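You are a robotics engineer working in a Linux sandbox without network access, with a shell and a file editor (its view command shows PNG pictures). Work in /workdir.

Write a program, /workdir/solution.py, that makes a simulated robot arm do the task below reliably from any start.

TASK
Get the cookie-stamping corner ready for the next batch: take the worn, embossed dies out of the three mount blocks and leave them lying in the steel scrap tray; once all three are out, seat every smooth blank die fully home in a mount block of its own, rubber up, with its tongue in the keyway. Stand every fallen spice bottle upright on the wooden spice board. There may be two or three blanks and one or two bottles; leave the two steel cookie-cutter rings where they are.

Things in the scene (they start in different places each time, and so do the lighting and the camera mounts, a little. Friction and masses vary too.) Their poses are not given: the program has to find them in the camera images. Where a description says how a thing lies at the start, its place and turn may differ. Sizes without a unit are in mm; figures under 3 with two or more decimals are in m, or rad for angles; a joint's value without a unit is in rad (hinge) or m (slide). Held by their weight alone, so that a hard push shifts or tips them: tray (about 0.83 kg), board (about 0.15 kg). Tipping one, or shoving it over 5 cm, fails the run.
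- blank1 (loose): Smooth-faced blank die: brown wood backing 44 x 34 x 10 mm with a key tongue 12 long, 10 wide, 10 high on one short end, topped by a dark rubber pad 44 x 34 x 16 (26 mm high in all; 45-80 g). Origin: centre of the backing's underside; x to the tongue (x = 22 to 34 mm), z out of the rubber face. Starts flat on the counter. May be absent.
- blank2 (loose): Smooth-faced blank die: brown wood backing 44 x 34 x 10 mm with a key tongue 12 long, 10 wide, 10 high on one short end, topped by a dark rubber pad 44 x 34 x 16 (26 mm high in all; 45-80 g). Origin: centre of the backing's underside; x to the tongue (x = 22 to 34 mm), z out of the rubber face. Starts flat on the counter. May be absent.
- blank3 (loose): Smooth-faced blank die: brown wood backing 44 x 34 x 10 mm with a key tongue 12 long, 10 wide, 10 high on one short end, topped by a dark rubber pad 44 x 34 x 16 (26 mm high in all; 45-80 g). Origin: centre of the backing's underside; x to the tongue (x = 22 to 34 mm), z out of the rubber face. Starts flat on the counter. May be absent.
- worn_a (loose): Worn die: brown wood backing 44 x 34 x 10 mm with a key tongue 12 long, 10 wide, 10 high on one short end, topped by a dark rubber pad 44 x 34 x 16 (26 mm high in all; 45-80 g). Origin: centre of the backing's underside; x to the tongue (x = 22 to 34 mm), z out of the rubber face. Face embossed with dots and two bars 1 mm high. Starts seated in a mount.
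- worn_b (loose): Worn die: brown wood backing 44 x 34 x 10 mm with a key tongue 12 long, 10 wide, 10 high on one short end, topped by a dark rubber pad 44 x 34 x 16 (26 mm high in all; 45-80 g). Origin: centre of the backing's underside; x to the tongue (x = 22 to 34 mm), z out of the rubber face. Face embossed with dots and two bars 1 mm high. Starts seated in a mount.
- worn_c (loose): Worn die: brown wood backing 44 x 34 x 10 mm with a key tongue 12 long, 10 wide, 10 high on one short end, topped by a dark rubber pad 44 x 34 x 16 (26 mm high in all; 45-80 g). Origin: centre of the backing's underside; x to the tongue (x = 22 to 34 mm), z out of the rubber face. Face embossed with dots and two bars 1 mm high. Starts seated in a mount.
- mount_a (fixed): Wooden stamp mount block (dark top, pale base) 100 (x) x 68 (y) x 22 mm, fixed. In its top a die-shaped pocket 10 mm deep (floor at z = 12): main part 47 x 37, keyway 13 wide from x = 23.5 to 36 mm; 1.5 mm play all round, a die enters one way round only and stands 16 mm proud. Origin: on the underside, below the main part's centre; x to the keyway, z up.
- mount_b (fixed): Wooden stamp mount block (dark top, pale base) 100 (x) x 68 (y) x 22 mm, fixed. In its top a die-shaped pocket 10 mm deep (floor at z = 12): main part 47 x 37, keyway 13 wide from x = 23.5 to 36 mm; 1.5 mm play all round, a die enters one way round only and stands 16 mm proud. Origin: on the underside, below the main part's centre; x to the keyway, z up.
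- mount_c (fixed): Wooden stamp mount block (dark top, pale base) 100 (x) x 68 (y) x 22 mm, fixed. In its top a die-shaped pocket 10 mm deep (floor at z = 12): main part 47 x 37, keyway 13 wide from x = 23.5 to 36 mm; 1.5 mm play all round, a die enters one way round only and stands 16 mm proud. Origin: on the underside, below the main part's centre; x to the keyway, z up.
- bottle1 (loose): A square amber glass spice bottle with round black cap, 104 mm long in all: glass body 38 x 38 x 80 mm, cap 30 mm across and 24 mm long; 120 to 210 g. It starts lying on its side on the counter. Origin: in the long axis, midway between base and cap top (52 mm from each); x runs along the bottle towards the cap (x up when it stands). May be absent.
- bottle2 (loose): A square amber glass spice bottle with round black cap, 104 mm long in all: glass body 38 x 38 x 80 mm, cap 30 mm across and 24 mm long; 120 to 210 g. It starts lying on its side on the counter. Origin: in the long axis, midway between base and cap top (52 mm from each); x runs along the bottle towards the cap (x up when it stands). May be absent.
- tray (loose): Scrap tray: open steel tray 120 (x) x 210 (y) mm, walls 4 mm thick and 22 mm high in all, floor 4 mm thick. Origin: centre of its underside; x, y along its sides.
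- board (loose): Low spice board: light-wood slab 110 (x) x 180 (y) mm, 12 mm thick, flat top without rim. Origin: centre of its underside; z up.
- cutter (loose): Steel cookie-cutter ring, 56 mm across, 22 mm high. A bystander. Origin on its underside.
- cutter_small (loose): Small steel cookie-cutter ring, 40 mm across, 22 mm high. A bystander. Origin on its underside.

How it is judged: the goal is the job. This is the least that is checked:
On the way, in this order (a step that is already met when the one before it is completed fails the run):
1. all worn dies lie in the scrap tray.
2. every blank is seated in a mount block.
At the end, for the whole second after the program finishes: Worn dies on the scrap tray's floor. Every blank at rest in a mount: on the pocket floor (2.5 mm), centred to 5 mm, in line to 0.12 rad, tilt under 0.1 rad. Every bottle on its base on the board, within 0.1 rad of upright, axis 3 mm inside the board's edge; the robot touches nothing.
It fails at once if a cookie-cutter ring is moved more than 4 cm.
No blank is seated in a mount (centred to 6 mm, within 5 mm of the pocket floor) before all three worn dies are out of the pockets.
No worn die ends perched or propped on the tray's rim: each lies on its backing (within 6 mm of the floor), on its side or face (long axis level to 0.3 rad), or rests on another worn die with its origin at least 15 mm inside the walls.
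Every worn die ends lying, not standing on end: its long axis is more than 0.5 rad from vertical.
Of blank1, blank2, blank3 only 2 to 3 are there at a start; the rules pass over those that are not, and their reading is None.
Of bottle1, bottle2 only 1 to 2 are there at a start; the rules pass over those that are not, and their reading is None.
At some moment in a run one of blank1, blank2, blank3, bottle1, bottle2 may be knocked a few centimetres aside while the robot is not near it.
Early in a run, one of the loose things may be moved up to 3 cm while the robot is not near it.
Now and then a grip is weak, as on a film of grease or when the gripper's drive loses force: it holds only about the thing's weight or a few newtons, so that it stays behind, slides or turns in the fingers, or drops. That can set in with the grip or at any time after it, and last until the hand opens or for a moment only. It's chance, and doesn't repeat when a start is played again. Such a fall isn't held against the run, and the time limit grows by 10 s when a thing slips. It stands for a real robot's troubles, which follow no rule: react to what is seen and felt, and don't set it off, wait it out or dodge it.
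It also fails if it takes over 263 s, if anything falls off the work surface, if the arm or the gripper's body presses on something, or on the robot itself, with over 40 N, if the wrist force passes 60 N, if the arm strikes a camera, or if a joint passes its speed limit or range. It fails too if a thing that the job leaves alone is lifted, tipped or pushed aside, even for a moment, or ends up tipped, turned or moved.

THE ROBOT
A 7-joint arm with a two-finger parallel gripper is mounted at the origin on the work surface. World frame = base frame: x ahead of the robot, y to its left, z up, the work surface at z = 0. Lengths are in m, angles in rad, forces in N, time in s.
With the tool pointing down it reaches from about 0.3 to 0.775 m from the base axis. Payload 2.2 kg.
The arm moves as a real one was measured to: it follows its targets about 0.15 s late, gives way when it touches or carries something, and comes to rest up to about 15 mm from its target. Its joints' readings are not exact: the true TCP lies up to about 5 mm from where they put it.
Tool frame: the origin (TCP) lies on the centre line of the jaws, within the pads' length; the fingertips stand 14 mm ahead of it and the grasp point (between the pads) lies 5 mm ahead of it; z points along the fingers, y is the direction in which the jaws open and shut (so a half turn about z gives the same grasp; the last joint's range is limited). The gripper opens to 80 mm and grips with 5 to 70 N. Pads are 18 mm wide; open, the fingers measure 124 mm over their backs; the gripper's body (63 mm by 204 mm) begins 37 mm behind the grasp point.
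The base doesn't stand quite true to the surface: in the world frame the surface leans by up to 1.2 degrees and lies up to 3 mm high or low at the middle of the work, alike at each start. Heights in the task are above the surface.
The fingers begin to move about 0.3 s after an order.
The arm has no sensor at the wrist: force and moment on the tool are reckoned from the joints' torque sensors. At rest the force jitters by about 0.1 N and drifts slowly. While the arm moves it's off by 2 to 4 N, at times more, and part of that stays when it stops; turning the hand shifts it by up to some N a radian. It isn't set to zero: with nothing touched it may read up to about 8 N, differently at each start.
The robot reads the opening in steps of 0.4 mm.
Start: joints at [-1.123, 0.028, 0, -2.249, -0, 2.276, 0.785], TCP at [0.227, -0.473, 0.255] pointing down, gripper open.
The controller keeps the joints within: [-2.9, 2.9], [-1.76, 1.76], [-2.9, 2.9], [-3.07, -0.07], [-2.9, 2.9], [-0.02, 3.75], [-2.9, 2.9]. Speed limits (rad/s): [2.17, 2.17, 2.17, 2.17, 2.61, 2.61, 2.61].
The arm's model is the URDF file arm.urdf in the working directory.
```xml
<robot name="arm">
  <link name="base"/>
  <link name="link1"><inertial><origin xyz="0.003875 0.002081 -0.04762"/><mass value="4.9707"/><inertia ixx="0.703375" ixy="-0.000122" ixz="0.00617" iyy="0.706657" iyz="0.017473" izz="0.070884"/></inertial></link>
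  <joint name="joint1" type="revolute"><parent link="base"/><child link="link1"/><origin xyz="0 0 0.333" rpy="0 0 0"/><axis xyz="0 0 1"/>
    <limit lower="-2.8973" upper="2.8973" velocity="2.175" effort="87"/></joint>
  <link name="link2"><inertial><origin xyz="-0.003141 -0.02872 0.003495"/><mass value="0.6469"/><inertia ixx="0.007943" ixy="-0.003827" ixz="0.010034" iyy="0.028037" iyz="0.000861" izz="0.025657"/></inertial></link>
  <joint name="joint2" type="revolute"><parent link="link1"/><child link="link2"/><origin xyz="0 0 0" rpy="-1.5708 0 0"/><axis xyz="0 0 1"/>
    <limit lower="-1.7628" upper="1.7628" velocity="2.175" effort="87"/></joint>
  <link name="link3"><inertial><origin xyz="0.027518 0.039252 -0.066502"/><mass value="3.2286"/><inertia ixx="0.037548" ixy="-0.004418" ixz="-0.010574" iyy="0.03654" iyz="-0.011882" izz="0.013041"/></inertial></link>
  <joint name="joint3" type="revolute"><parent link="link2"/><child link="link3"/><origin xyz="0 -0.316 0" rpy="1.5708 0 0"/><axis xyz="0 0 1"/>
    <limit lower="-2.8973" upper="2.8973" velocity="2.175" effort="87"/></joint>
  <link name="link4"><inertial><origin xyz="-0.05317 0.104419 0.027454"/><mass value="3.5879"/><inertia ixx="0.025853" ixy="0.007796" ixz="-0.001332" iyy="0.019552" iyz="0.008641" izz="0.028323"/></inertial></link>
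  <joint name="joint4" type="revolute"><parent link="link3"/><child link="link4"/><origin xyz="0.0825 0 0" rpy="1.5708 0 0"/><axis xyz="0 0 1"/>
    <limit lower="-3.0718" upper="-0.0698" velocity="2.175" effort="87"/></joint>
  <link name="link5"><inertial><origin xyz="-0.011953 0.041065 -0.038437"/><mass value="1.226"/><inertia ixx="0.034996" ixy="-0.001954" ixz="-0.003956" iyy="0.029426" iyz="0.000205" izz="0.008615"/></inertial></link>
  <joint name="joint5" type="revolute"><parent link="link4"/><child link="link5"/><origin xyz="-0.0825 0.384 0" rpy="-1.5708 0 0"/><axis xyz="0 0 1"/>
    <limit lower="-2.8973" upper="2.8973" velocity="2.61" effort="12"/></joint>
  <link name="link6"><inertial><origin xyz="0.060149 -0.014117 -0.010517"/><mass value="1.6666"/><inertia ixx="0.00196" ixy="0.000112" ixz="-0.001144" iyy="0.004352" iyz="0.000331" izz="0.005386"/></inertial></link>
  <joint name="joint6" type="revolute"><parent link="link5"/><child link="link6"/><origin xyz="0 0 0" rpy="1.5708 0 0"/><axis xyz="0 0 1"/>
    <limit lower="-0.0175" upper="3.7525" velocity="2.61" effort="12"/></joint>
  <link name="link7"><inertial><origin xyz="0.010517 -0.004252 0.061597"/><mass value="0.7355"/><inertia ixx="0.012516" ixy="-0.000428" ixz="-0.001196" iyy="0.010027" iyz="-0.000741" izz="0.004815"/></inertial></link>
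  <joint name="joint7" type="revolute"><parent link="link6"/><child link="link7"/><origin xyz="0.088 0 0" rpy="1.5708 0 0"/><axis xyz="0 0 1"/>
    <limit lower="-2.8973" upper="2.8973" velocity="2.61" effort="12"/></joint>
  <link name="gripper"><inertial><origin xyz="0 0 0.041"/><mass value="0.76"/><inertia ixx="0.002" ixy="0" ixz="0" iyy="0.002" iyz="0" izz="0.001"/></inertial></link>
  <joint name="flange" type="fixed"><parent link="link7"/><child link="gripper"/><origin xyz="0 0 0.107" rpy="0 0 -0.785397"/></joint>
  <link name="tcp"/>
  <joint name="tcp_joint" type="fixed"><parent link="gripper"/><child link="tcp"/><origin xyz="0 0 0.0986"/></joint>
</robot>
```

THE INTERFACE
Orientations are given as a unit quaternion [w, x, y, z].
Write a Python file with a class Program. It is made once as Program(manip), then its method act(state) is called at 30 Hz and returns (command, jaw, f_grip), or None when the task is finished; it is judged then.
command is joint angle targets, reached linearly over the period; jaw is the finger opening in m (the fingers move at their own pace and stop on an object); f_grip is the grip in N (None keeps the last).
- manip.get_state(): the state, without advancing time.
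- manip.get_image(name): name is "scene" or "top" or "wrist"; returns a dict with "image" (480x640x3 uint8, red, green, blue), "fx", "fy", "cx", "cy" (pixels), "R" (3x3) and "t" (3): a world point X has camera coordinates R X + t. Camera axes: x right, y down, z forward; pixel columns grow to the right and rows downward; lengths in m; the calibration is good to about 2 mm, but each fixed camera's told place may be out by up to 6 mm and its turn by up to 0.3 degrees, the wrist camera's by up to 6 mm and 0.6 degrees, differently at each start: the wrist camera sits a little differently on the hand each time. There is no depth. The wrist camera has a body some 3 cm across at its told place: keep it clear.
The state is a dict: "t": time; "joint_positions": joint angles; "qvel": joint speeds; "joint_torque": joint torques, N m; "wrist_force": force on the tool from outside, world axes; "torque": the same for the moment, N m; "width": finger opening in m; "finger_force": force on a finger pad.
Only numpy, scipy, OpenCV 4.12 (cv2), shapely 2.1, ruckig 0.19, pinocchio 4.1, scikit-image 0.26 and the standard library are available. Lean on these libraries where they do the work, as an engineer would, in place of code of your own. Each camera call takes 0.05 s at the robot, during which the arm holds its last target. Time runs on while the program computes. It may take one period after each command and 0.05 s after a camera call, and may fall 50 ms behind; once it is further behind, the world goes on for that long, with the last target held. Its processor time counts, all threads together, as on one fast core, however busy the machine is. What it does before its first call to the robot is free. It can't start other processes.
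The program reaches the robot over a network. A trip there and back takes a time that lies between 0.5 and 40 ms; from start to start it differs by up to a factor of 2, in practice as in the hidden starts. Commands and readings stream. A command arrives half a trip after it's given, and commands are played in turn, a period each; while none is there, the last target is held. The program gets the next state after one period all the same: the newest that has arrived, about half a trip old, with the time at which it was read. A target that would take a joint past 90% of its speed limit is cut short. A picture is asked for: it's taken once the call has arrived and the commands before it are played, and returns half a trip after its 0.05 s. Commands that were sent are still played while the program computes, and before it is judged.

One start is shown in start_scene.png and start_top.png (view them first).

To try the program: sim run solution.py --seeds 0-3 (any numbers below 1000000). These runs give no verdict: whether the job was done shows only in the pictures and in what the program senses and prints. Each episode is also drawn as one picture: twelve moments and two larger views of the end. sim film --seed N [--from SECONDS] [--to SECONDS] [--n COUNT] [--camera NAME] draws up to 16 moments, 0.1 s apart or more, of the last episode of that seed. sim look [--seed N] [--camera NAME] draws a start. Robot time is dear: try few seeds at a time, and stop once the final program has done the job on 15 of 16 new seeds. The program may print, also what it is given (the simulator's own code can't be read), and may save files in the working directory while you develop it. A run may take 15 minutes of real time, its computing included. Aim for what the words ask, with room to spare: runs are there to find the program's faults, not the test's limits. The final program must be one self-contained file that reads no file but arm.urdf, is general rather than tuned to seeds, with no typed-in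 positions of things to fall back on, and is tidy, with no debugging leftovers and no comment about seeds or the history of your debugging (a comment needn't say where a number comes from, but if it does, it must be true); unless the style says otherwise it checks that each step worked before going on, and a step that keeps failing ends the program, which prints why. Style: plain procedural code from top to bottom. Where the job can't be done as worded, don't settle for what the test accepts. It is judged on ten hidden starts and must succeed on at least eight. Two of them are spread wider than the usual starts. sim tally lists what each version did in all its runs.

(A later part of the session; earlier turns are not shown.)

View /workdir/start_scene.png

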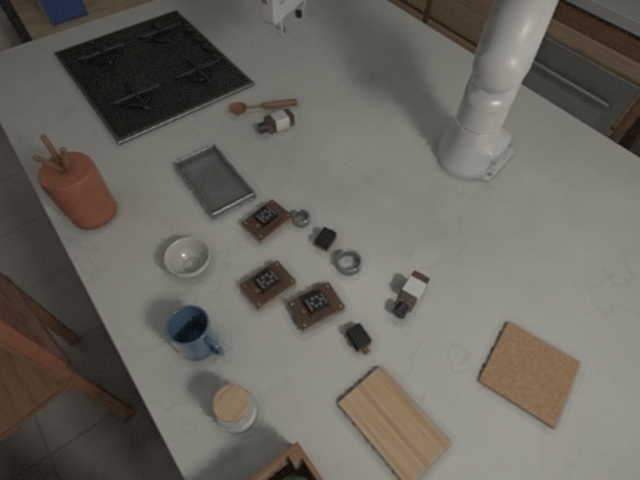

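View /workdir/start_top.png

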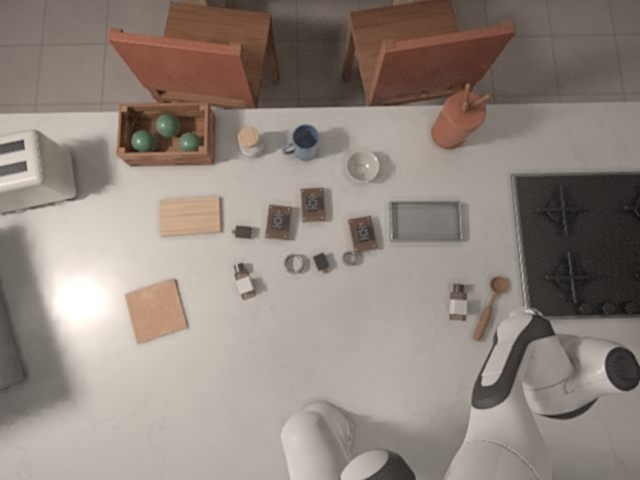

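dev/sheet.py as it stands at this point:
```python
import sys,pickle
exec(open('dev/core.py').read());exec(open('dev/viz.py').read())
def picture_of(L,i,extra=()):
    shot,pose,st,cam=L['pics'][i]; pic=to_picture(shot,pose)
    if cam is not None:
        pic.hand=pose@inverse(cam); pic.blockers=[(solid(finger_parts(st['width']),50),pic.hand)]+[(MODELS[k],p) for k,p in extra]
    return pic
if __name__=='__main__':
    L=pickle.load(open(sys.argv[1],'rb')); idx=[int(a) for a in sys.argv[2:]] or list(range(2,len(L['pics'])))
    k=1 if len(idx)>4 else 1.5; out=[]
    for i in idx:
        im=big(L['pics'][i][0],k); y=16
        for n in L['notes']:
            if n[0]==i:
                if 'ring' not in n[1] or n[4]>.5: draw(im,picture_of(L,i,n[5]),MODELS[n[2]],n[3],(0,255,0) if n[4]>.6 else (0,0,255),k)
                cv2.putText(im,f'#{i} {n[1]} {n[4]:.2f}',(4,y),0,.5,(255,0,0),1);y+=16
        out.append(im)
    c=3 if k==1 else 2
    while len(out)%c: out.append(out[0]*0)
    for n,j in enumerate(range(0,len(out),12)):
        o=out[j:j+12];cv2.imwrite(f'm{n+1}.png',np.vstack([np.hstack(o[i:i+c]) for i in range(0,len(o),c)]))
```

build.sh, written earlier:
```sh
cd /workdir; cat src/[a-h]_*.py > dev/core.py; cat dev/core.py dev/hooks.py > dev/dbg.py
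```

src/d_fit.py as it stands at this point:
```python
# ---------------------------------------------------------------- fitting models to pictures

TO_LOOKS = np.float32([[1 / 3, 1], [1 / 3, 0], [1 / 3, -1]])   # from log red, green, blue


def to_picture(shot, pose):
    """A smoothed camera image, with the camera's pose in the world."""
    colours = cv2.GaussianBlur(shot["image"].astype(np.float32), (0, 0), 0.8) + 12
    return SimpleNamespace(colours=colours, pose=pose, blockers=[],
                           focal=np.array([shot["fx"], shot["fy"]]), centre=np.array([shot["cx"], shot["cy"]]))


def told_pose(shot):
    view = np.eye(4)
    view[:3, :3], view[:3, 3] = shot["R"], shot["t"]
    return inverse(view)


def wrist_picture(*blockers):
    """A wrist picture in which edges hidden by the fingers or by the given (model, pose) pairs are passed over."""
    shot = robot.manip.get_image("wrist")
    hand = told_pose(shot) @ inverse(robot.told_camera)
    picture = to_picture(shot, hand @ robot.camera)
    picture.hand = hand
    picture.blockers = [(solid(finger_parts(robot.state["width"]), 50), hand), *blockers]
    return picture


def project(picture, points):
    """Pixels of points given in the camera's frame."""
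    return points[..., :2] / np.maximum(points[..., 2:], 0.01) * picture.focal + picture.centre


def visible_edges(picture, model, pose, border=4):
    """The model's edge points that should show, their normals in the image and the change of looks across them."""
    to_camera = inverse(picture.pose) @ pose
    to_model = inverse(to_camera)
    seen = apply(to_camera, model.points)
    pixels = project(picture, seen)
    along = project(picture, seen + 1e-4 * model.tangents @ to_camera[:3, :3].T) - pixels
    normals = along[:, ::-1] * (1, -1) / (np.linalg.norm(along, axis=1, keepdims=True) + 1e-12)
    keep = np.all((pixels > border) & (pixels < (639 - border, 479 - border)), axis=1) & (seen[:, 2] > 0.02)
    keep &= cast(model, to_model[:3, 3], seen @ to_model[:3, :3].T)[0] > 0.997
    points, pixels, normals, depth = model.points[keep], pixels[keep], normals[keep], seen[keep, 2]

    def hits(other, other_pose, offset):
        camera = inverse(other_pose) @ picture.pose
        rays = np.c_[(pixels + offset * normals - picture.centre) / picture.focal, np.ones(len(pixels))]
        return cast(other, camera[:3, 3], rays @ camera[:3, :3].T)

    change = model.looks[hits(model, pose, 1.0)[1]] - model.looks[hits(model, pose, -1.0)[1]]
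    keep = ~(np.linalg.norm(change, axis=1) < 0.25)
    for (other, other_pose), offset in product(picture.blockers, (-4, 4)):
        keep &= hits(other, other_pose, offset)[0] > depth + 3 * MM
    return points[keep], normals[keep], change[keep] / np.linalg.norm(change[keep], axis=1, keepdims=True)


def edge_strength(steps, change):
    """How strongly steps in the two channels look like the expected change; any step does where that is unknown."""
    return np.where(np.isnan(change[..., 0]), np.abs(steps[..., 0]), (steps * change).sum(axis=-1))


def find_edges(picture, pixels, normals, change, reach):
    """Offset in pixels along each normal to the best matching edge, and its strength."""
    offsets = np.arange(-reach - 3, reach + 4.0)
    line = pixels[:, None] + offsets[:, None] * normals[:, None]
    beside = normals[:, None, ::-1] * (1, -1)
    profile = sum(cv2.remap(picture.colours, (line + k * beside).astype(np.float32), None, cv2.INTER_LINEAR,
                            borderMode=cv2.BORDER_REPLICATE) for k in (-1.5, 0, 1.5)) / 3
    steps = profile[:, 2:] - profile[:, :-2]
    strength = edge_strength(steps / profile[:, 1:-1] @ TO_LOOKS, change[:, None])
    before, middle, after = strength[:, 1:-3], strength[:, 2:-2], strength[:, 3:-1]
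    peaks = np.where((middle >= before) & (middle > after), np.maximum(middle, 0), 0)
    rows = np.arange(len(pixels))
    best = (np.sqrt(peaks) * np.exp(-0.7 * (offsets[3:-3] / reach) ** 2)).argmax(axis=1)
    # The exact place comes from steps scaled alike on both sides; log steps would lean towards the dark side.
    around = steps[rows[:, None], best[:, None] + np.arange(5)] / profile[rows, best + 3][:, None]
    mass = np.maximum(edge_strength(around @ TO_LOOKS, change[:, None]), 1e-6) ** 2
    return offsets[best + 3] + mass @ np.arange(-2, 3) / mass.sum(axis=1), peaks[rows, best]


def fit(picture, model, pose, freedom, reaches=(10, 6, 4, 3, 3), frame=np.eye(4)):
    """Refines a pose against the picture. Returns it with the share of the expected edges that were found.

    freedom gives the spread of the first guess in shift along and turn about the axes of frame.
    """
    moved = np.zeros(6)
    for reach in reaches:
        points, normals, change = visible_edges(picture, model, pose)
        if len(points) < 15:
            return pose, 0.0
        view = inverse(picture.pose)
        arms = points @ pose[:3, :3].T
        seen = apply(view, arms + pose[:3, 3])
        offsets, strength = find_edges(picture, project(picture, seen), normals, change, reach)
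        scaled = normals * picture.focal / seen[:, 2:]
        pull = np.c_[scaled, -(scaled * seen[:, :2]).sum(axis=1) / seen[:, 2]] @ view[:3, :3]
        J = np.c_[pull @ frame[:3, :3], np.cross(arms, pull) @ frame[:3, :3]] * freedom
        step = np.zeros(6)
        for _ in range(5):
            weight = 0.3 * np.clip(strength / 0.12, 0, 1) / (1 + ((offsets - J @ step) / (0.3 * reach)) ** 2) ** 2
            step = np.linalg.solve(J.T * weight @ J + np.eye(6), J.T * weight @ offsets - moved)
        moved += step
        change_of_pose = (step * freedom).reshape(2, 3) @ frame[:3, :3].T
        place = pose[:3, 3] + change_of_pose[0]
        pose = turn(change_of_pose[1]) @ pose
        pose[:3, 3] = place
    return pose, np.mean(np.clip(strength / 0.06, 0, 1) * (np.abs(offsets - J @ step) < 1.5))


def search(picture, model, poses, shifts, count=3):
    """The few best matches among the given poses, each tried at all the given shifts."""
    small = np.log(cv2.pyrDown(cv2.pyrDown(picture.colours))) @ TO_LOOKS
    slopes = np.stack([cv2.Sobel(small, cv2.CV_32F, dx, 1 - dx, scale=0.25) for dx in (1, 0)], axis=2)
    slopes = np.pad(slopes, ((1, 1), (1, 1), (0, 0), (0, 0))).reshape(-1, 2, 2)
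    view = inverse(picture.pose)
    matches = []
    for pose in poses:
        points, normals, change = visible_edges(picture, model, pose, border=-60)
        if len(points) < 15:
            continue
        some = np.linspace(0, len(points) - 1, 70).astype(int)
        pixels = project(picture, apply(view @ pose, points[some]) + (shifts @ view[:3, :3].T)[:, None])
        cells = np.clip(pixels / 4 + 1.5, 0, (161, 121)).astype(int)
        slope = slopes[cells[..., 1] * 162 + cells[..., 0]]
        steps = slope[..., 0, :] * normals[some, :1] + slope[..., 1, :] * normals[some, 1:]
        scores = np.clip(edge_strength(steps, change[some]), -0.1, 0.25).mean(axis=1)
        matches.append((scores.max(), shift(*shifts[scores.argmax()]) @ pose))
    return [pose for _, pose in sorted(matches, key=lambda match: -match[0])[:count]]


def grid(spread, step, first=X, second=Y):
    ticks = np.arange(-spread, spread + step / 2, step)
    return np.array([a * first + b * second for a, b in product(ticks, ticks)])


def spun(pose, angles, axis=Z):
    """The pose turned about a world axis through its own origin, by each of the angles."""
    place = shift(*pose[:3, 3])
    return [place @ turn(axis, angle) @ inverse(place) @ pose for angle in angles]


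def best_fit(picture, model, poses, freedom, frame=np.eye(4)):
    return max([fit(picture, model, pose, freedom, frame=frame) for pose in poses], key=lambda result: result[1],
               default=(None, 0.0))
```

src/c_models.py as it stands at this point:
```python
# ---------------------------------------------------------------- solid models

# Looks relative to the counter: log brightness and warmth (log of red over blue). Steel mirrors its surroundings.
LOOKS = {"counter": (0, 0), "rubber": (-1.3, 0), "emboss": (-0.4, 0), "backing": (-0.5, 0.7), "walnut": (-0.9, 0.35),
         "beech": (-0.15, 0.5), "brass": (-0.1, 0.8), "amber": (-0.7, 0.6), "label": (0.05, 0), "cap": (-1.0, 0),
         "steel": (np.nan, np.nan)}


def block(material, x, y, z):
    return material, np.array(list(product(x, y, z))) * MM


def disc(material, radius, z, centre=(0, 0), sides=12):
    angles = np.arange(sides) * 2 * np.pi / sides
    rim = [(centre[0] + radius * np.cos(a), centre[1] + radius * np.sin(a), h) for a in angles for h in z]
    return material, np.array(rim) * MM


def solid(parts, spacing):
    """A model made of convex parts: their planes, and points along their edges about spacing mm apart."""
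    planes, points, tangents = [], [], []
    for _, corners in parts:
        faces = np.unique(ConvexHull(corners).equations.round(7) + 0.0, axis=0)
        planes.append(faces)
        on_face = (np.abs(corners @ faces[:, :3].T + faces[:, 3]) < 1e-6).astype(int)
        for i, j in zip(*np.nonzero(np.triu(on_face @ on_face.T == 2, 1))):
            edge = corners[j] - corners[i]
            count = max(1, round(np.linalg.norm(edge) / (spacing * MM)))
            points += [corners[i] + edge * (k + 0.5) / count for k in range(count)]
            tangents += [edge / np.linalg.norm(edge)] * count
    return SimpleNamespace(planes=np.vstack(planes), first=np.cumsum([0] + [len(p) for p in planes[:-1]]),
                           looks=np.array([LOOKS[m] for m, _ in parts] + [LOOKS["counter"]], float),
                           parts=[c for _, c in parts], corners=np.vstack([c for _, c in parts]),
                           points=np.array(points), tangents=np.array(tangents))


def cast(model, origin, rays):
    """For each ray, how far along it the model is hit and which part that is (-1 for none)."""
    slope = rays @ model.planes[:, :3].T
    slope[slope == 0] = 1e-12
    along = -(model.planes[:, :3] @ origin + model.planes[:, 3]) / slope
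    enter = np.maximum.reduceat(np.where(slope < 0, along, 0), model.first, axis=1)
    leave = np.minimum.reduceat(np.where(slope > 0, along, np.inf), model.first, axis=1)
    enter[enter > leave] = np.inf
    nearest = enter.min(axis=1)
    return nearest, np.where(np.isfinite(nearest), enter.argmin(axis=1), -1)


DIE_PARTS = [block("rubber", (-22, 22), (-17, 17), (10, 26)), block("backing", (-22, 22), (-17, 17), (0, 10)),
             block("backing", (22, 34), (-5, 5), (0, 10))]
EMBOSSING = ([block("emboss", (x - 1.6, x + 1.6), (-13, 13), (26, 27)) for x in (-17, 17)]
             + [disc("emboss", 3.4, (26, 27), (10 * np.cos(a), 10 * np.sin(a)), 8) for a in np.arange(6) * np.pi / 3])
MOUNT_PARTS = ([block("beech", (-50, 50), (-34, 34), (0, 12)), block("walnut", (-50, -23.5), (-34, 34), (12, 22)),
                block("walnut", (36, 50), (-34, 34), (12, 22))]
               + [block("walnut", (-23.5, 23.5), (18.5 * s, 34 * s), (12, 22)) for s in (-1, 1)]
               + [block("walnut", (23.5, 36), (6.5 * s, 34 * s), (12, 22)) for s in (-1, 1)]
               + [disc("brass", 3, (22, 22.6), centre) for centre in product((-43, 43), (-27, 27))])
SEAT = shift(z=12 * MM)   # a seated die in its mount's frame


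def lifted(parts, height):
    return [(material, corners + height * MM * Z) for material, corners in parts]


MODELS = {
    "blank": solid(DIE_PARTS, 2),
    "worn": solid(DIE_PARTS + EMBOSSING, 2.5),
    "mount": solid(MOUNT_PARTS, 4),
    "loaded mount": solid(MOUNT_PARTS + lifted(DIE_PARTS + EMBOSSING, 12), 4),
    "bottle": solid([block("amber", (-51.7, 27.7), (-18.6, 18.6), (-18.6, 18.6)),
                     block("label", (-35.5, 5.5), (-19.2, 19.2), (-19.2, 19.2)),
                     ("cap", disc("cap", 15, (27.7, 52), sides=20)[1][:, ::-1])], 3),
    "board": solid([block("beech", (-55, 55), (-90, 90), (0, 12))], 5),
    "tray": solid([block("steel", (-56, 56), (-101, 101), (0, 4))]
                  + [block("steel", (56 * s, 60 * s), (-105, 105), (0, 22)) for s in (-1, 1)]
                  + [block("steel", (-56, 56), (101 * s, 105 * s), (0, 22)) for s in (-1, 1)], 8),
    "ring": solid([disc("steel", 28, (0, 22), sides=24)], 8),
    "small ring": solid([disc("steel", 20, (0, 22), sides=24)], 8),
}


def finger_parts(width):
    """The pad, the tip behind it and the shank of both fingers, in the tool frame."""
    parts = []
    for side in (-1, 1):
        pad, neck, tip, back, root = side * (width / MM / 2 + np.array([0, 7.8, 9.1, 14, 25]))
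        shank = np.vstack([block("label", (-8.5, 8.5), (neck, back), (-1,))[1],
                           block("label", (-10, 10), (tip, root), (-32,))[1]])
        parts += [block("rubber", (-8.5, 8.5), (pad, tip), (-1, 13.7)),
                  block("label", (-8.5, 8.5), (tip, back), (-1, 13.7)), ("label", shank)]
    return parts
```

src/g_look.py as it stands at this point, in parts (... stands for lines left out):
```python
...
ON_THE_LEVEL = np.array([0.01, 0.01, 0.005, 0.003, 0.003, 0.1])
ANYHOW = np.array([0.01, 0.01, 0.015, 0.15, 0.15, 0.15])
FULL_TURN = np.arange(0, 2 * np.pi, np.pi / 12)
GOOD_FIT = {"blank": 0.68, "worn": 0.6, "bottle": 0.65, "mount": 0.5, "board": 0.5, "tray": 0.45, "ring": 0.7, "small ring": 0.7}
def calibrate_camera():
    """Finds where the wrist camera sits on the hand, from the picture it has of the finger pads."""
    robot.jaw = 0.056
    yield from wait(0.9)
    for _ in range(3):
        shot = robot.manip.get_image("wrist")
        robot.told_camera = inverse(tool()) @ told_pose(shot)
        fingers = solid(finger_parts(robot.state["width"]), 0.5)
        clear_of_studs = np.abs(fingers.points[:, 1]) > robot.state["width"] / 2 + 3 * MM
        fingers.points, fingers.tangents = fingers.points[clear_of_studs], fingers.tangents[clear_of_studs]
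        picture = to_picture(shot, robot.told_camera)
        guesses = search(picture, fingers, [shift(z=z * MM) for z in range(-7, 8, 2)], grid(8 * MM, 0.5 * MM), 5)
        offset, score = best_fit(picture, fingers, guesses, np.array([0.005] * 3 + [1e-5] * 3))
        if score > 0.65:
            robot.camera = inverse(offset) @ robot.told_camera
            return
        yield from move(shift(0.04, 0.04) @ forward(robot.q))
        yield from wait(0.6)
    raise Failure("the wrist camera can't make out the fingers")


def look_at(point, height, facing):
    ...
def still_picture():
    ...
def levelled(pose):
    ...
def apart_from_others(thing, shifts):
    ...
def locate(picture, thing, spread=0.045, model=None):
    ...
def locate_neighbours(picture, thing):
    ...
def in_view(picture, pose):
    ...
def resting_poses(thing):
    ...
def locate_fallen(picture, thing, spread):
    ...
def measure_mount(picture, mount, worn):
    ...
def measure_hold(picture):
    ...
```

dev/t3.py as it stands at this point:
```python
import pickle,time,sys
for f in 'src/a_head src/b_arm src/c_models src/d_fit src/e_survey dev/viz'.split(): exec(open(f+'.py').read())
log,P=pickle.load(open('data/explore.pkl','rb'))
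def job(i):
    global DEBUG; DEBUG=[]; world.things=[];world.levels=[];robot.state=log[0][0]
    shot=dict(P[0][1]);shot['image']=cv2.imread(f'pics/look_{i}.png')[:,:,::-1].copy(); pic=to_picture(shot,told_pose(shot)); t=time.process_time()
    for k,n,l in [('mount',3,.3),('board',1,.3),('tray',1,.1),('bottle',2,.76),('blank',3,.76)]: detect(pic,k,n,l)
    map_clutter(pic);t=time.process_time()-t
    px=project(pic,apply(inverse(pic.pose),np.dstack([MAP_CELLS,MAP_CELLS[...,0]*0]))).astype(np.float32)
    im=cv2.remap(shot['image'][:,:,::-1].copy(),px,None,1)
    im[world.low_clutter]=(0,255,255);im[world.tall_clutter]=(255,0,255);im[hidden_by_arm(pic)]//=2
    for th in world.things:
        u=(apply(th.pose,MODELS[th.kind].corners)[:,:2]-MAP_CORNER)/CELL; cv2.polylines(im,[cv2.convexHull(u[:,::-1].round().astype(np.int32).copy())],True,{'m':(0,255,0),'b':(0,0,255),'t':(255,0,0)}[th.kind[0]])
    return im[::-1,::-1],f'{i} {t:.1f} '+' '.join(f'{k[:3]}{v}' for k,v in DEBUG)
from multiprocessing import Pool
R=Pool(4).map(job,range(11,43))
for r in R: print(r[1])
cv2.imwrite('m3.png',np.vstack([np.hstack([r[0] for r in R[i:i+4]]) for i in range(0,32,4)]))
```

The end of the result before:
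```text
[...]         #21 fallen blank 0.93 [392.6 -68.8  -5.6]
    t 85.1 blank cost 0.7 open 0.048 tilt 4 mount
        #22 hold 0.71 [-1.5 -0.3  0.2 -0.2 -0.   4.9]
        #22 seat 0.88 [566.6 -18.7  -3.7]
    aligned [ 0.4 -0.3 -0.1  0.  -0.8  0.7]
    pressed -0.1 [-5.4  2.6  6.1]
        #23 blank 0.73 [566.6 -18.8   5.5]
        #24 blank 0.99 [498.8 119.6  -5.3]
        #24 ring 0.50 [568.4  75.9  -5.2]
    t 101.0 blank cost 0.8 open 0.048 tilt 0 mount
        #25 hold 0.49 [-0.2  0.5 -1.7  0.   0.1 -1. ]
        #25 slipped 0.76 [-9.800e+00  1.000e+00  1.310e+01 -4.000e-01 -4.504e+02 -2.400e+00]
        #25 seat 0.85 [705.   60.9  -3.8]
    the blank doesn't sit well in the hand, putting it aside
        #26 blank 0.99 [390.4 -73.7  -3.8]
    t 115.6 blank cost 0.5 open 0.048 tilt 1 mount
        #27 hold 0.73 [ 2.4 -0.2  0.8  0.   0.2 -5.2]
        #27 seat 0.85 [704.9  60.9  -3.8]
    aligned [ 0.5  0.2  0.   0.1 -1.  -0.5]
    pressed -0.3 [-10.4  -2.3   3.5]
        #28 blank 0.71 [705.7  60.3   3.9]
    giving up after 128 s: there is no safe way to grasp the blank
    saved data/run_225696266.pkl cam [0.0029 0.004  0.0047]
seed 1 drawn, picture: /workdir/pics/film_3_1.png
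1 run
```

```bash
cd /workdir; python dev/sheet.py data/run_225696266.pkl 3 4 5 6 14 15 16 17 18 19 22 23 25 27 28 24
```

View /workdir/m1.png

View /workdir/m2.png

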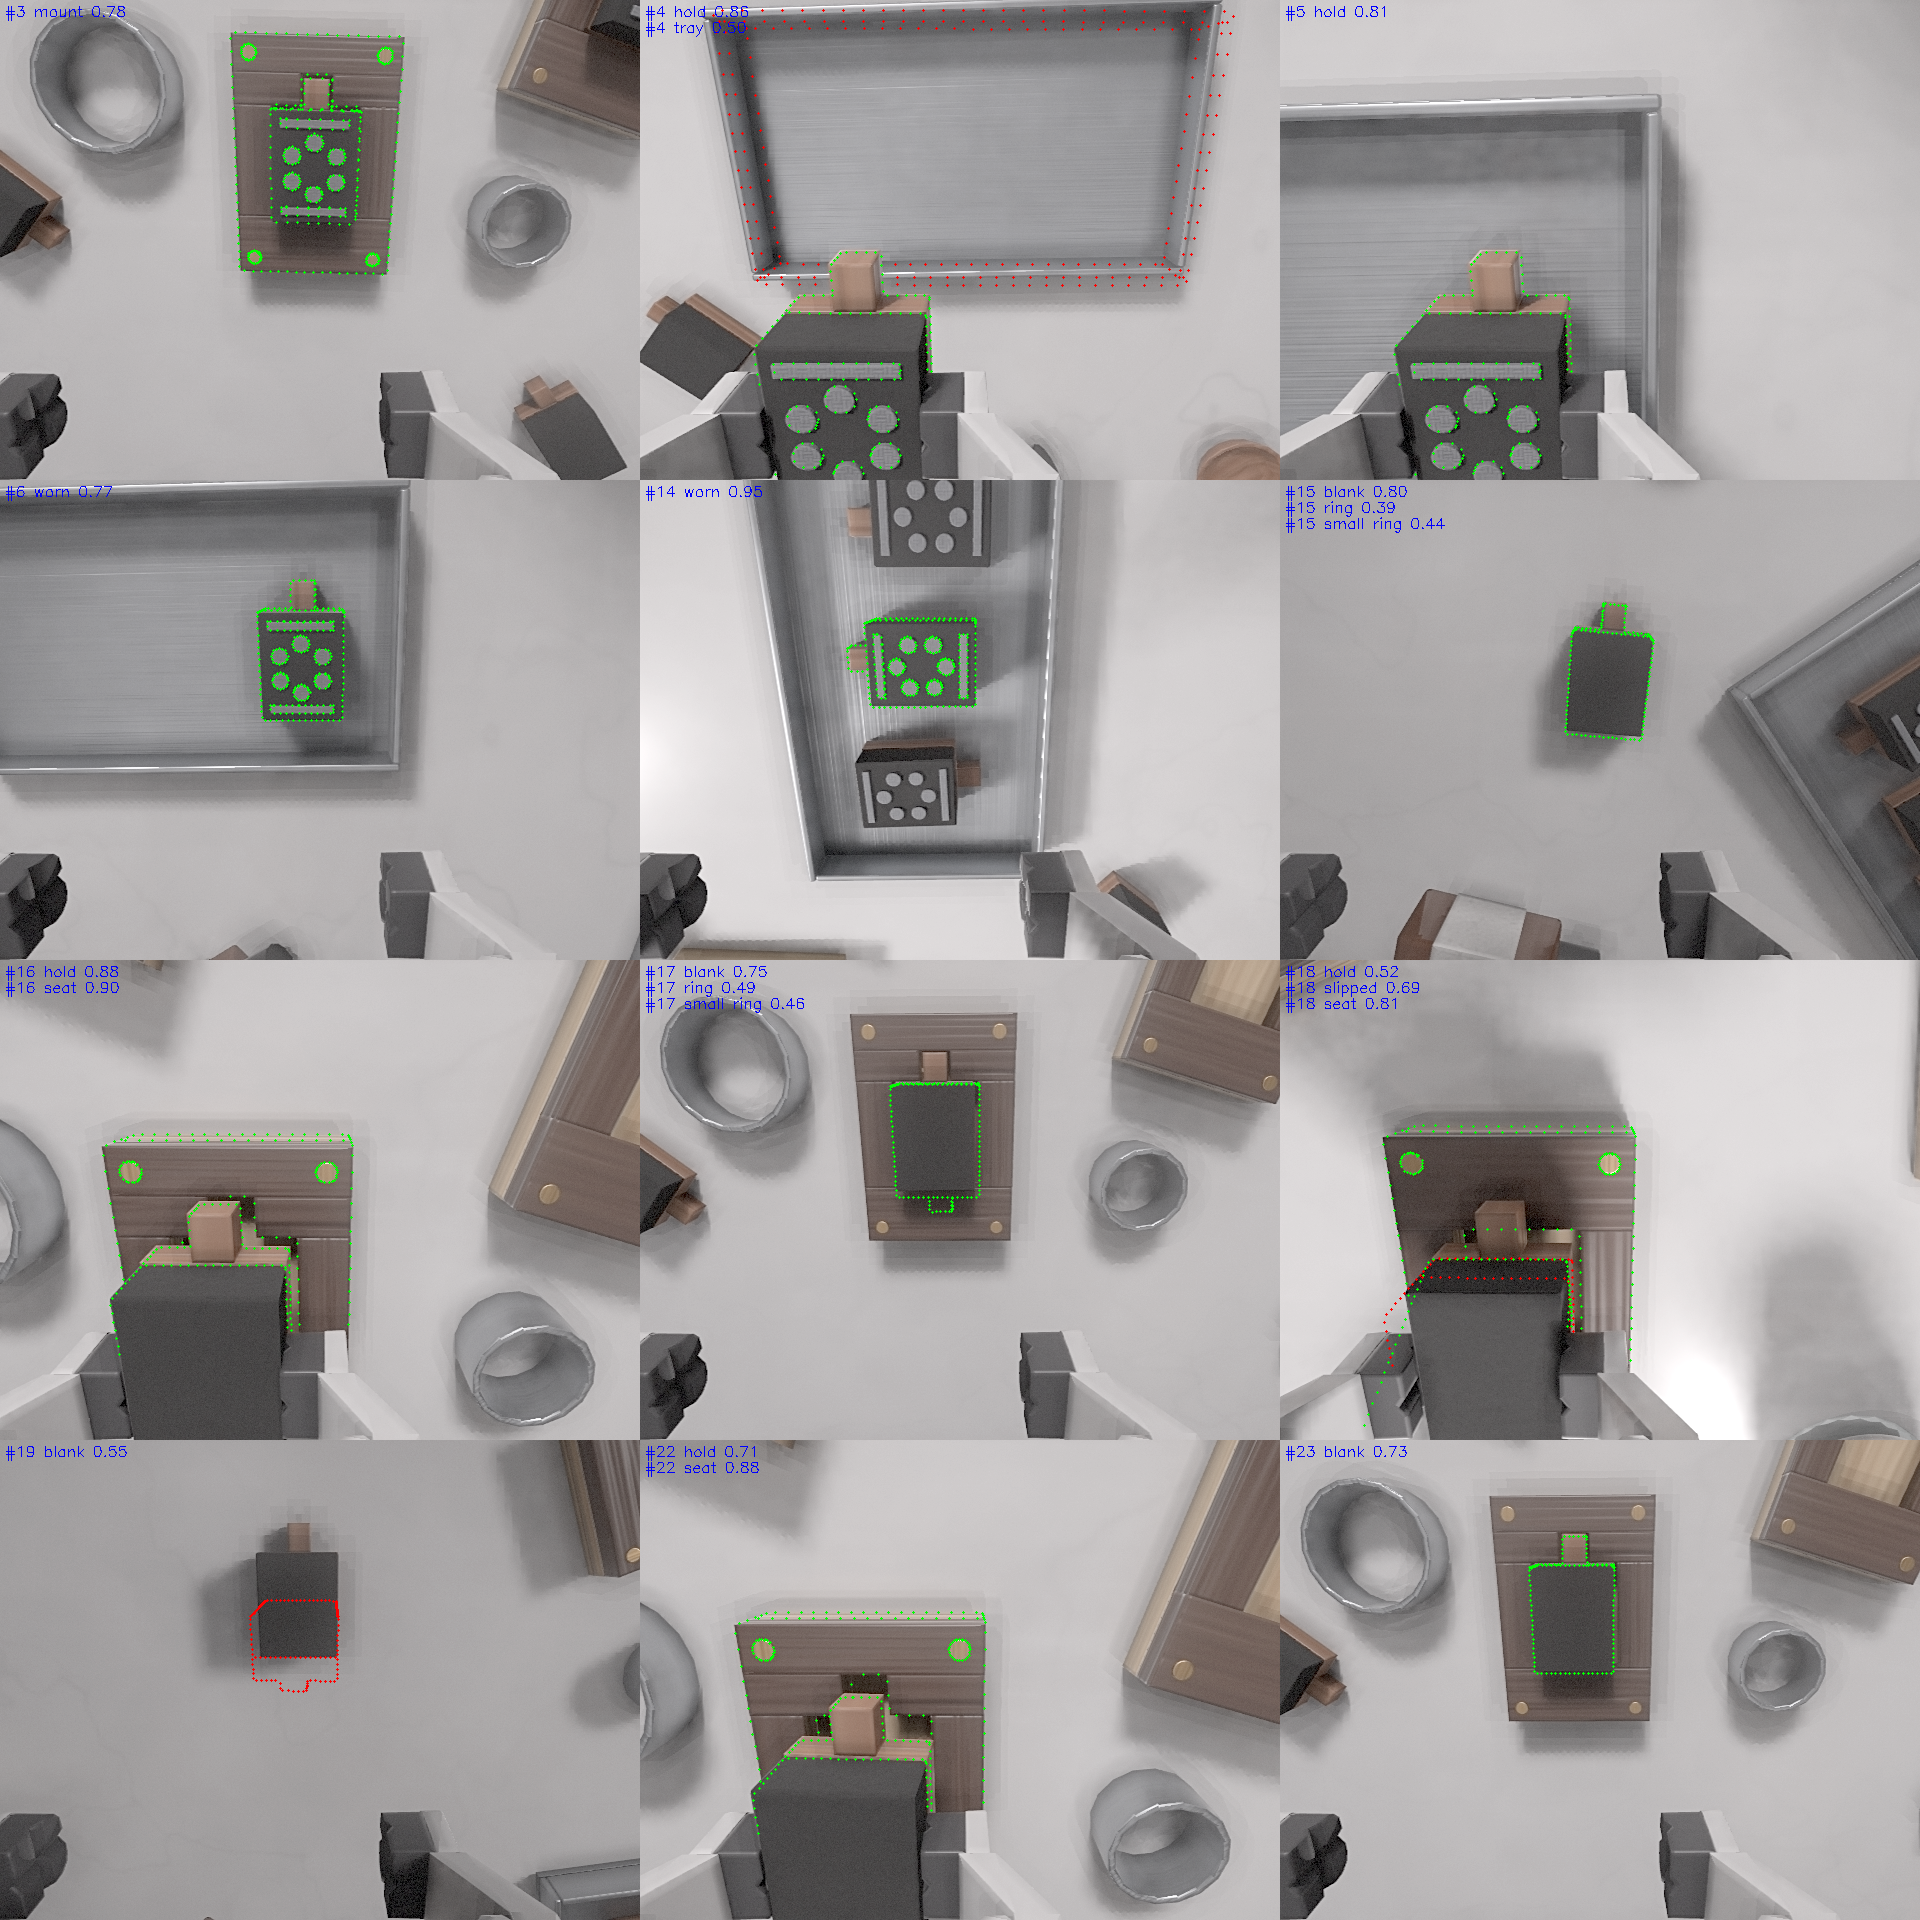

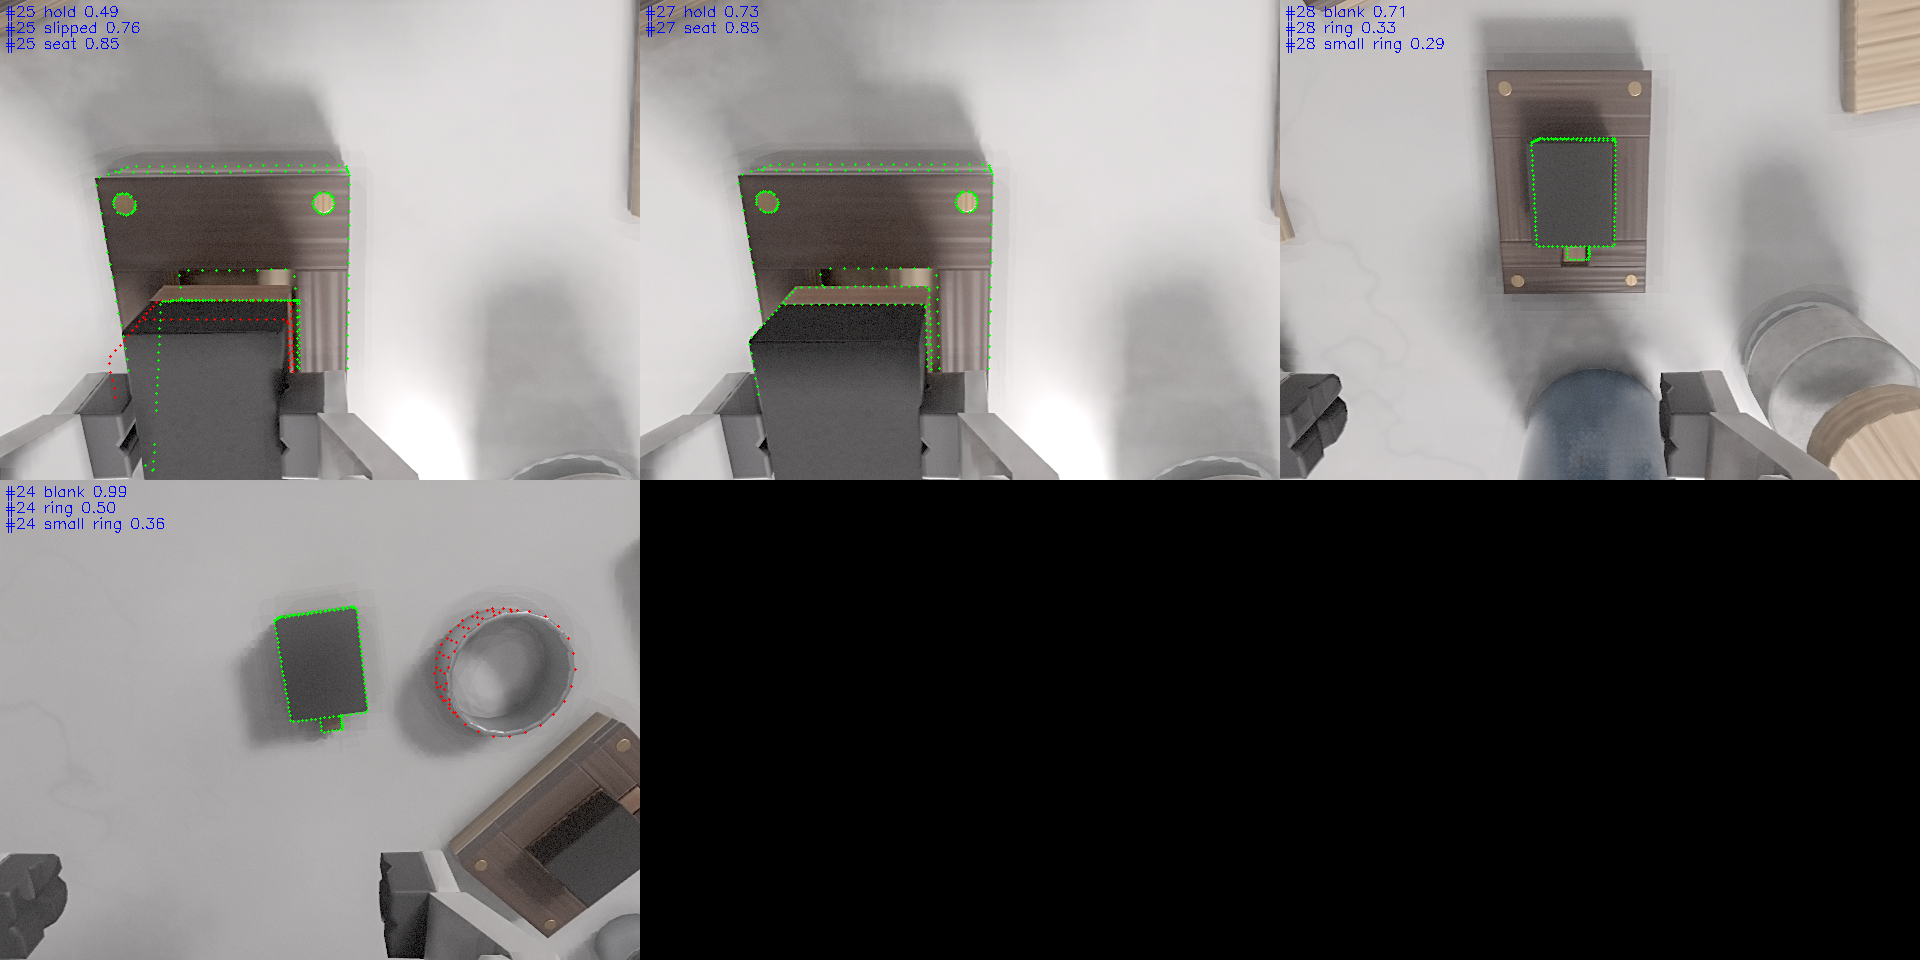

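```bash
cd /workdir; python - <<'EOF'
s=open('src/d_fit.py').read()
i=s.index("    def hits(other");j=s.index("def edge_strength")
s=s[:i]+'''    near, far = [[parts_at(picture, model, pose, pixels + side * gap * normals) for side in (1, -1)] for gap in (1, 2.5)]
    change = model.looks[far[0]] - model.looks[far[1]]
    keep = ~(np.linalg.norm(change, axis=1) < 0.25) & ~(np.abs(model.looks[near[0]] - model.looks[near[1]]).sum(axis=1) == 0)
    keep &= ~blocked(picture, pixels + 4 * normals) & ~blocked(picture, pixels - 4 * normals)
    # Edges seen end on or one behind the other would count many times over.
    keep = np.flatnonzero(keep)[np.sort(np.unique((pixels[keep] // 4) @ (1, 1000), return_index=True)[1])]
    return points[keep], normals[keep], change[keep] / np.linalg.norm(change[keep], axis=1, keepdims=True)


def parts_at(picture, model, pose, pixels):
    """Which of the model's parts shows at each pixel (-1 for none)."""
    camera = inverse(pose) @ picture.pose
    rays = np.c_[(pixels - picture.centre) / picture.focal, np.ones(len(pixels))]
    return cast(model, camera[:3, 3], rays @ camera[:3, :3].T)[1]


def blocked(picture, pixels):
    hidden = np.zeros(len(pixels), bool)
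    for model, pose in picture.blockers:
        hidden |= parts_at(picture, model, pose, pixels) >= 0
    return hidden


def colour_match(picture, model, pose):
    """From 0 to 1, how well the faces are warm where they should be wood or amber and neutral elsewhere."""
    corners = project(picture, apply(inverse(picture.pose) @ pose, model.corners)).clip(0, (639, 479))
    pixels = np.stack(np.meshgrid(*np.linspace(corners.min(axis=0), corners.max(axis=0), 32).T), axis=2).reshape(-1, 2)
    parts = np.where(blocked(picture, pixels), -1, parts_at(picture, model, pose, pixels))
    warmth = np.log(picture.colours[np.int32(pixels[:, 1] + 0.5), np.int32(pixels[:, 0] + 0.5)]) @ TO_LOOKS[:, 1] - picture.tint
    shares = [np.mean(warmth[parts == k] > 0.08 if model.looks[k, 1] > 0 else warmth[parts == k] < 0.14)
              for k in range(len(model.parts)) if (parts == k).sum() > 10 and np.isfinite(model.looks[k, 1])]
    return min(1, min(shares, default=1) / 0.7)


'''+s[j:]
s=s.replace("    points, pixels, normals, depth = model.points[keep], pixels[keep], normals[keep], seen[keep, 2]\n\n","    points, pixels, normals = model.points[keep], pixels[keep], normals[keep]\n")
s=s.replace("return SimpleNamespace(colours=colours, pose=pose, blockers=[],","sample = np.log(colours[::8, ::8]).reshape(-1, 3) @ TO_LOOKS\n    tint = np.percentile(sample[sample[:, 0] >= np.median(sample[:, 0]), 1], 30)   # the counter's warmth in this light\n    return SimpleNamespace(colours=colours, tint=tint, pose=pose, blockers=[],")
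s=s.replace("    return pose, np.mean(np.clip(strength / 0.06, 0, 1) * (np.abs(offsets - J @ step) < 1.5))","    found = np.mean(np.clip(strength / 0.06, 0, 1) * (np.abs(offsets - J @ step) < 1.5))\n    return pose, found * (0.7 + 0.3 * colour_match(picture, model, pose))")
s=s.replace("Returns it with the share of the expected edges that were found.","Returns it with a score, mainly the share of expected edges that were found.")
open('src/d_fit.py','w').write(s)
s=open('src/c_models.py').read()
s=s.replace('''MODELS = {''','''def with_edges(model, wanted):
    """The model with only those edge points for which wanted(points, tangents) holds."""
    keep = wanted(model.points, model.tangents)
    model.points, model.tangents = model.points[keep], model.tangents[keep]
    return model


def ring(radius):
    return with_edges(solid([disc("steel", radius, (0, 22), sides=32)], 3), lambda points, tangents: tangents[:, 2] == 0)


MODELS = {''').replace('solid([disc("steel", 28, (0, 22), sides=24)], 8)','ring(28)').replace('solid([disc("steel", 20, (0, 22), sides=24)], 8)','ring(20)')
s=s.replace('''    "bottle":''','''    "seated blank": with_edges(solid(lifted(MOUNT_PARTS, -12) + DIE_PARTS, 2),
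                               lambda points, tangents: np.all(np.abs(points - (0.006, 0, 0.018)) < (0.0281, 0.0171, 0.0081), axis=1)),
    "bottle":''',1)
open('src/c_models.py','w').write(s)
s=open('src/g_look.py').read()
s=s.replace('''        fingers = solid(finger_parts(robot.state["width"]), 0.5)
        clear_of_studs = np.abs(fingers.points[:, 1]) > robot.state["width"] / 2 + 3 * MM
        fingers.points, fingers.tangents = fingers.points[clear_of_studs], fingers.tangents[clear_of_studs]
''','''        width = robot.state["width"]
        fingers = with_edges(solid(finger_parts(width), 0.5), lambda points, _: np.abs(points[:, 1]) > width / 2 + 3 * MM)
''')
open('src/g_look.py','w').write(s)
EOF
sh dev/build.sh; cat > dev/t5.py <<'EOF'
import sys;sys.argv=['x'];__name__='x'
exec(open('dev/sheet.py').read())
L=pickle.load(open('data/run_225696266.pkl','rb'))
log,P=pickle.load(open('data/explore.pkl','rb'))
def tri(a,b):
    A=[];B=[]
    for p,u in((P[0],a),(P[1],b)):
        T=told_pose(p[1]);pic=to_picture(p[1],T);d=T[:3,:3]@np.r_[(np.array(u)-pic.centre)/pic.focal,1];d/=np.linalg.norm(d);M=np.eye(3)-np.outer(d,d);A.append(M);B.append(M@T[:3,3])
    return np.linalg.lstsq(np.vstack(A),np.hstack(B))[0]*1e3
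print('jar',tri((256,148),(231,383)),'mug',tri((294,134),(175,342)),'bowl',tri((359,151),(152,263)))
for i,label,name,pose,score,bl in L['notes']:
    pic=picture_of(L,i,bl);m=MODELS[name]
    if label in('hold','slipped'):
        H=pic.hand;fr=np.array([0.003, 0.0015, 0.003, 0.002, 0.005, 0.01])
        p,s=best_fit(pic,m,search(pic,m,[pose],grid(.006,.0005,H[:3,0],H[:3,2]))+[pose],fr,H); print(i,label,round(score,2),round(s,2),round(colour_match(pic,m,p),2),desc(inverse(H)@p@turn(X,np.pi)))
    else:
        p,s=fit(pic,m,pose,ON_THE_LEVEL);print(i,label,round(score,2),round(s,2),round(colour_match(pic,m,p),2),desc(p),end=' ')
        if label=='blank': print('flipped',round(fit(pic,m,pose@turn(Z,np.pi),ON_THE_LEVEL)[1],2),end='')
        print()
        if label=='seat':
            mp=p
        if i in(17,23,28) and label=='blank':
            pic2=picture_of(L,i,[('blank',mp@SEAT)]);mp,s=fit(pic2,MODELS['mount'],mp,ON_THE_LEVEL*.3);print('  mount',s,desc(mp))
            for nm,d in (('seat',np.eye(4)),('low',shift(z=-.01)),('tilt',shift(z=-.004)@turn(Y,.17))):
                p,s=fit(pic,MODELS['seated blank'],mp@SEAT@d,np.array([1,1,.3,1,1,20])*MM,(4,3,3));print('  ',nm,round(s,2),desc(inverse(mp)@p))
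        if label=='tray':
            p,s=best_fit(pic,m,[shift(*d)@pose for d in grid(.004,.004)],ON_THE_LEVEL);print('  polish',s,desc(p))
EOF
python dev/t5.py
```

```text
jar [805.01 182.01  60.19] mug [841.66  67.75  75.22] bowl [ 799.34 -125.53   39.4 ]
2 blank 0.38 0.25 0.0 [ 573.7   75.6   -3.2   -0.     0.1 2101.1] flipped 0.27
3 mount 0.78 0.81 1 [566.8 -18.8  -3.4  -3.2   2.1 334.7] 
4 hold 0.86 0.86 1 [-0.6 -0.4 28.6 -0.4 -5.8  0.4]
4 tray 0.5 0.48 1 [ 583.6 -341.3   -3.8    0.3    1.1   83.4] 
  polish 0.6735089630531074 [ 586.8 -336.8   -0.3    0.4    1.6  107.7]
5 hold 0.81 0.81 1 [-0.7 -0.4 28.7 -0.5 -8.3  0.3]
6 worn 0.77 0.86 1 [ 581.5 -399.6    3.    -0.     1.5   87.7] 
7 mount 0.8 0.84 1 [704.2  61.4  -3.   -2.8   1.1 -45.1] 
8 hold 0.85 0.84 1 [   -1.5    -0.5    29.2    -0.6     1.9 -3138.5]
8 tray 0.54 0.52 1 [ 588.3 -339.4   -0.9    0.2    1.3  129.1] 
  polish 0.577636510824969 [ 591.8 -336.9   -1.     0.7    1.5  121. ]
9 hold 0.87 0.87 1 [   -1.     -0.3    28.7    -0.6     0.6 -3138.7]
10 worn 0.79 0.88 1 [  587.   -284.3     1.9     0.3    -2.4 -3007.7] 
11 mount 0.83 0.82 1 [ 673.7 -118.5   -2.4   -3.8    2.4   46. ] 
12 hold 0.82 0.82 1 [   -1.6    -0.     27.5     1.8     1.1 -1570.9]
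12 tray 0.66 0.67 1 [ 588.2 -342.     0.6   -2.8    1.8  107.1] 
  polish 0.6658316280702082 [ 588.2 -342.     0.6   -2.8    1.8  107.1]
13 hold 0.84 0.86 1 [   -1.4     0.1    27.4     1.      1.  -1574. ]
14 worn 0.95 0.9 1 [ 584.1 -344.1    2.6   -2.4    1.5   95.8] 
15 blank 0.8 0.85 1 [ 470.8 -202.1   -4.9    0.1    2.2  962.6] flipped 0.54
15 ring 0.39 0.48 1 [ 551.6 -295.6   -4.1   -0.3   -0.4    1.3] 
15 small ring 0.44 0.47 1 [ 559.  -293.1   -2.4   -0.3   -0.4   -0. ] 
16 hold 0.88 0.85 1 [ 1.9 -0.3 28.  -0.6  0.9  2.5]
16 seat 0.9 0.89 1 [566.6 -18.7  -3.7  -3.9   2.5 335. ] 
17 blank 0.75 0.73 1 [  567.5   -20.7    16.8    -0.2    -0.9 -2806.8] flipped 0.75
  mount 0.9042248617608284 [566.5 -19.3  -3.7  -3.9   2.5 333.9]
   seat 0.63 [ 0.3 -0.2 12.   0.   0.   1.3]
   low 0.51 [-0.1  0.6  2.  -0.  -0.   5.1]
   tilt 0.53 [  0.2   0.6   8.   -0.  170.    8.7]
17 ring 0.49 0.52 1 [563.7  71.4  -2.9  -0.4  -0.5 -23.2] 
17 small ring 0.46 0.54 1 [599.9 -23.   -4.1  -0.3  -0.4   0. ] 
18 hold 0.52 0.51 1 [    3.7     0.4    27.4    -0.3     1.1 -3139.5]
18 slipped 0.69 0.8 1 [   -9.5    -0.6    13.5     6.9  1138.7 -3135. ]
18 seat 0.81 0.78 1 [704.9  60.9  -3.8  -3.7   0.8 -47.2] 
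19 blank 0.55 0.33 0.0 [  392.    -98.2    14.8    81.3 -1557.6 -1705.5] flipped 0.36
20 fallen blank 0.98 1.0 1 [ 393.   -72.3   -2.5   52.8   -4.2 1515.6] 
21 fallen blank 0.93 0.96 1 [ 392.7  -68.8   -5.1   72.3    1.  1512.3] 
21 ring 0.2 0.17 1 [358.4 -27.9  -2.9  -0.3  -0.4   5.4] 
21 small ring 0.28 0.25 1 [356.1 -85.3  -3.3  -0.4  -0.4   0. ] 
22 hold 0.71 0.67 1 [-1.3 -0.3 27.2 -3.2 -0.5 10. ]
22 seat 0.88 0.86 1 [566.6 -18.7  -3.7  -3.9   2.7 333.9] 
23 blank 0.73 0.74 1 [566.6 -18.8   5.4  -0.6  -0.1 326.7] flipped 0.79
  mount 0.9246575342465754 [566.5 -19.3  -3.7  -3.9   2.7 333.8]
   seat 0.79 [ 0.2 -0.1 12.   0.   0.  -5.5]
   low 0.56 [-0.2  0.4  2.  -0.  -0.   2. ]
   tilt 0.55 [  0.3   0.4   8.   -0.  170.    7.2]
24 blank 0.99 0.99 1 [  498.8   119.6    -5.5     0.6    -0.3 -1941.6] flipped 0.57
24 ring 0.5 0.78 1 [568.7  75.6  -6.2  -3.8  -3.    3.8] 
24 small ring 0.36 0.48 1 [575.7  77.1  -3.8  -3.8  -3.3   0.2] 
25 hold 0.49 0.48 0.25 [   1.    -0.1   22.2    0.9   -0.1 3137.2]
25 slipped 0.76 0.62 1 [ -10.     1.    39.9   -0.2  450.1 3136.3]
25 seat 0.85 0.77 0.82 [705.   60.9  -3.8  -3.9   0.9 -47.3] 
26 blank 0.99 0.97 1 [  390.4   -73.7    -3.9     3.1   -19.5 -1560.9] flipped 0.58
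26 ring 0.3 0.2 1 [ 371.5 -127.7   -3.8   -3.9   -3.3   -3.5] 
26 small ring 0.4 0.32 1 [352.7 -79.9  -4.4  -3.9  -3.3  -0. ] 
27 hold 0.73 0.64 1 [   2.3   -0.2   27.7    2.3    0.4 3135.3]
27 seat 0.85 0.81 1 [704.9  60.9  -3.8  -4.1   1.2 -47. ] 
28 blank 0.71 0.71 1 [705.7  60.4   3.9  -4.2  -3.5 -51.1] flipped 0.65
  mount 0.9191176470588235 [705.3  58.4  -3.4  -4.1   1.2 -50.3]
   seat 0.43 [-0.2  0.2 12.  -0.  -0.   5.2]
   low 0.48 [ 0.6 -0.5  2.   0.  -0.   2.1]
   tilt 0.35 [  0.3  -0.6   8.    0.  170.   -0.8]
28 ring 0.33 0.31 1 [659.5  67.   -4.8  -3.9  -3.3   7.7] 
28 small ring 0.29 0.38 1 [665.8  75.   -3.1  -3.8  -3.3   0. ]
```

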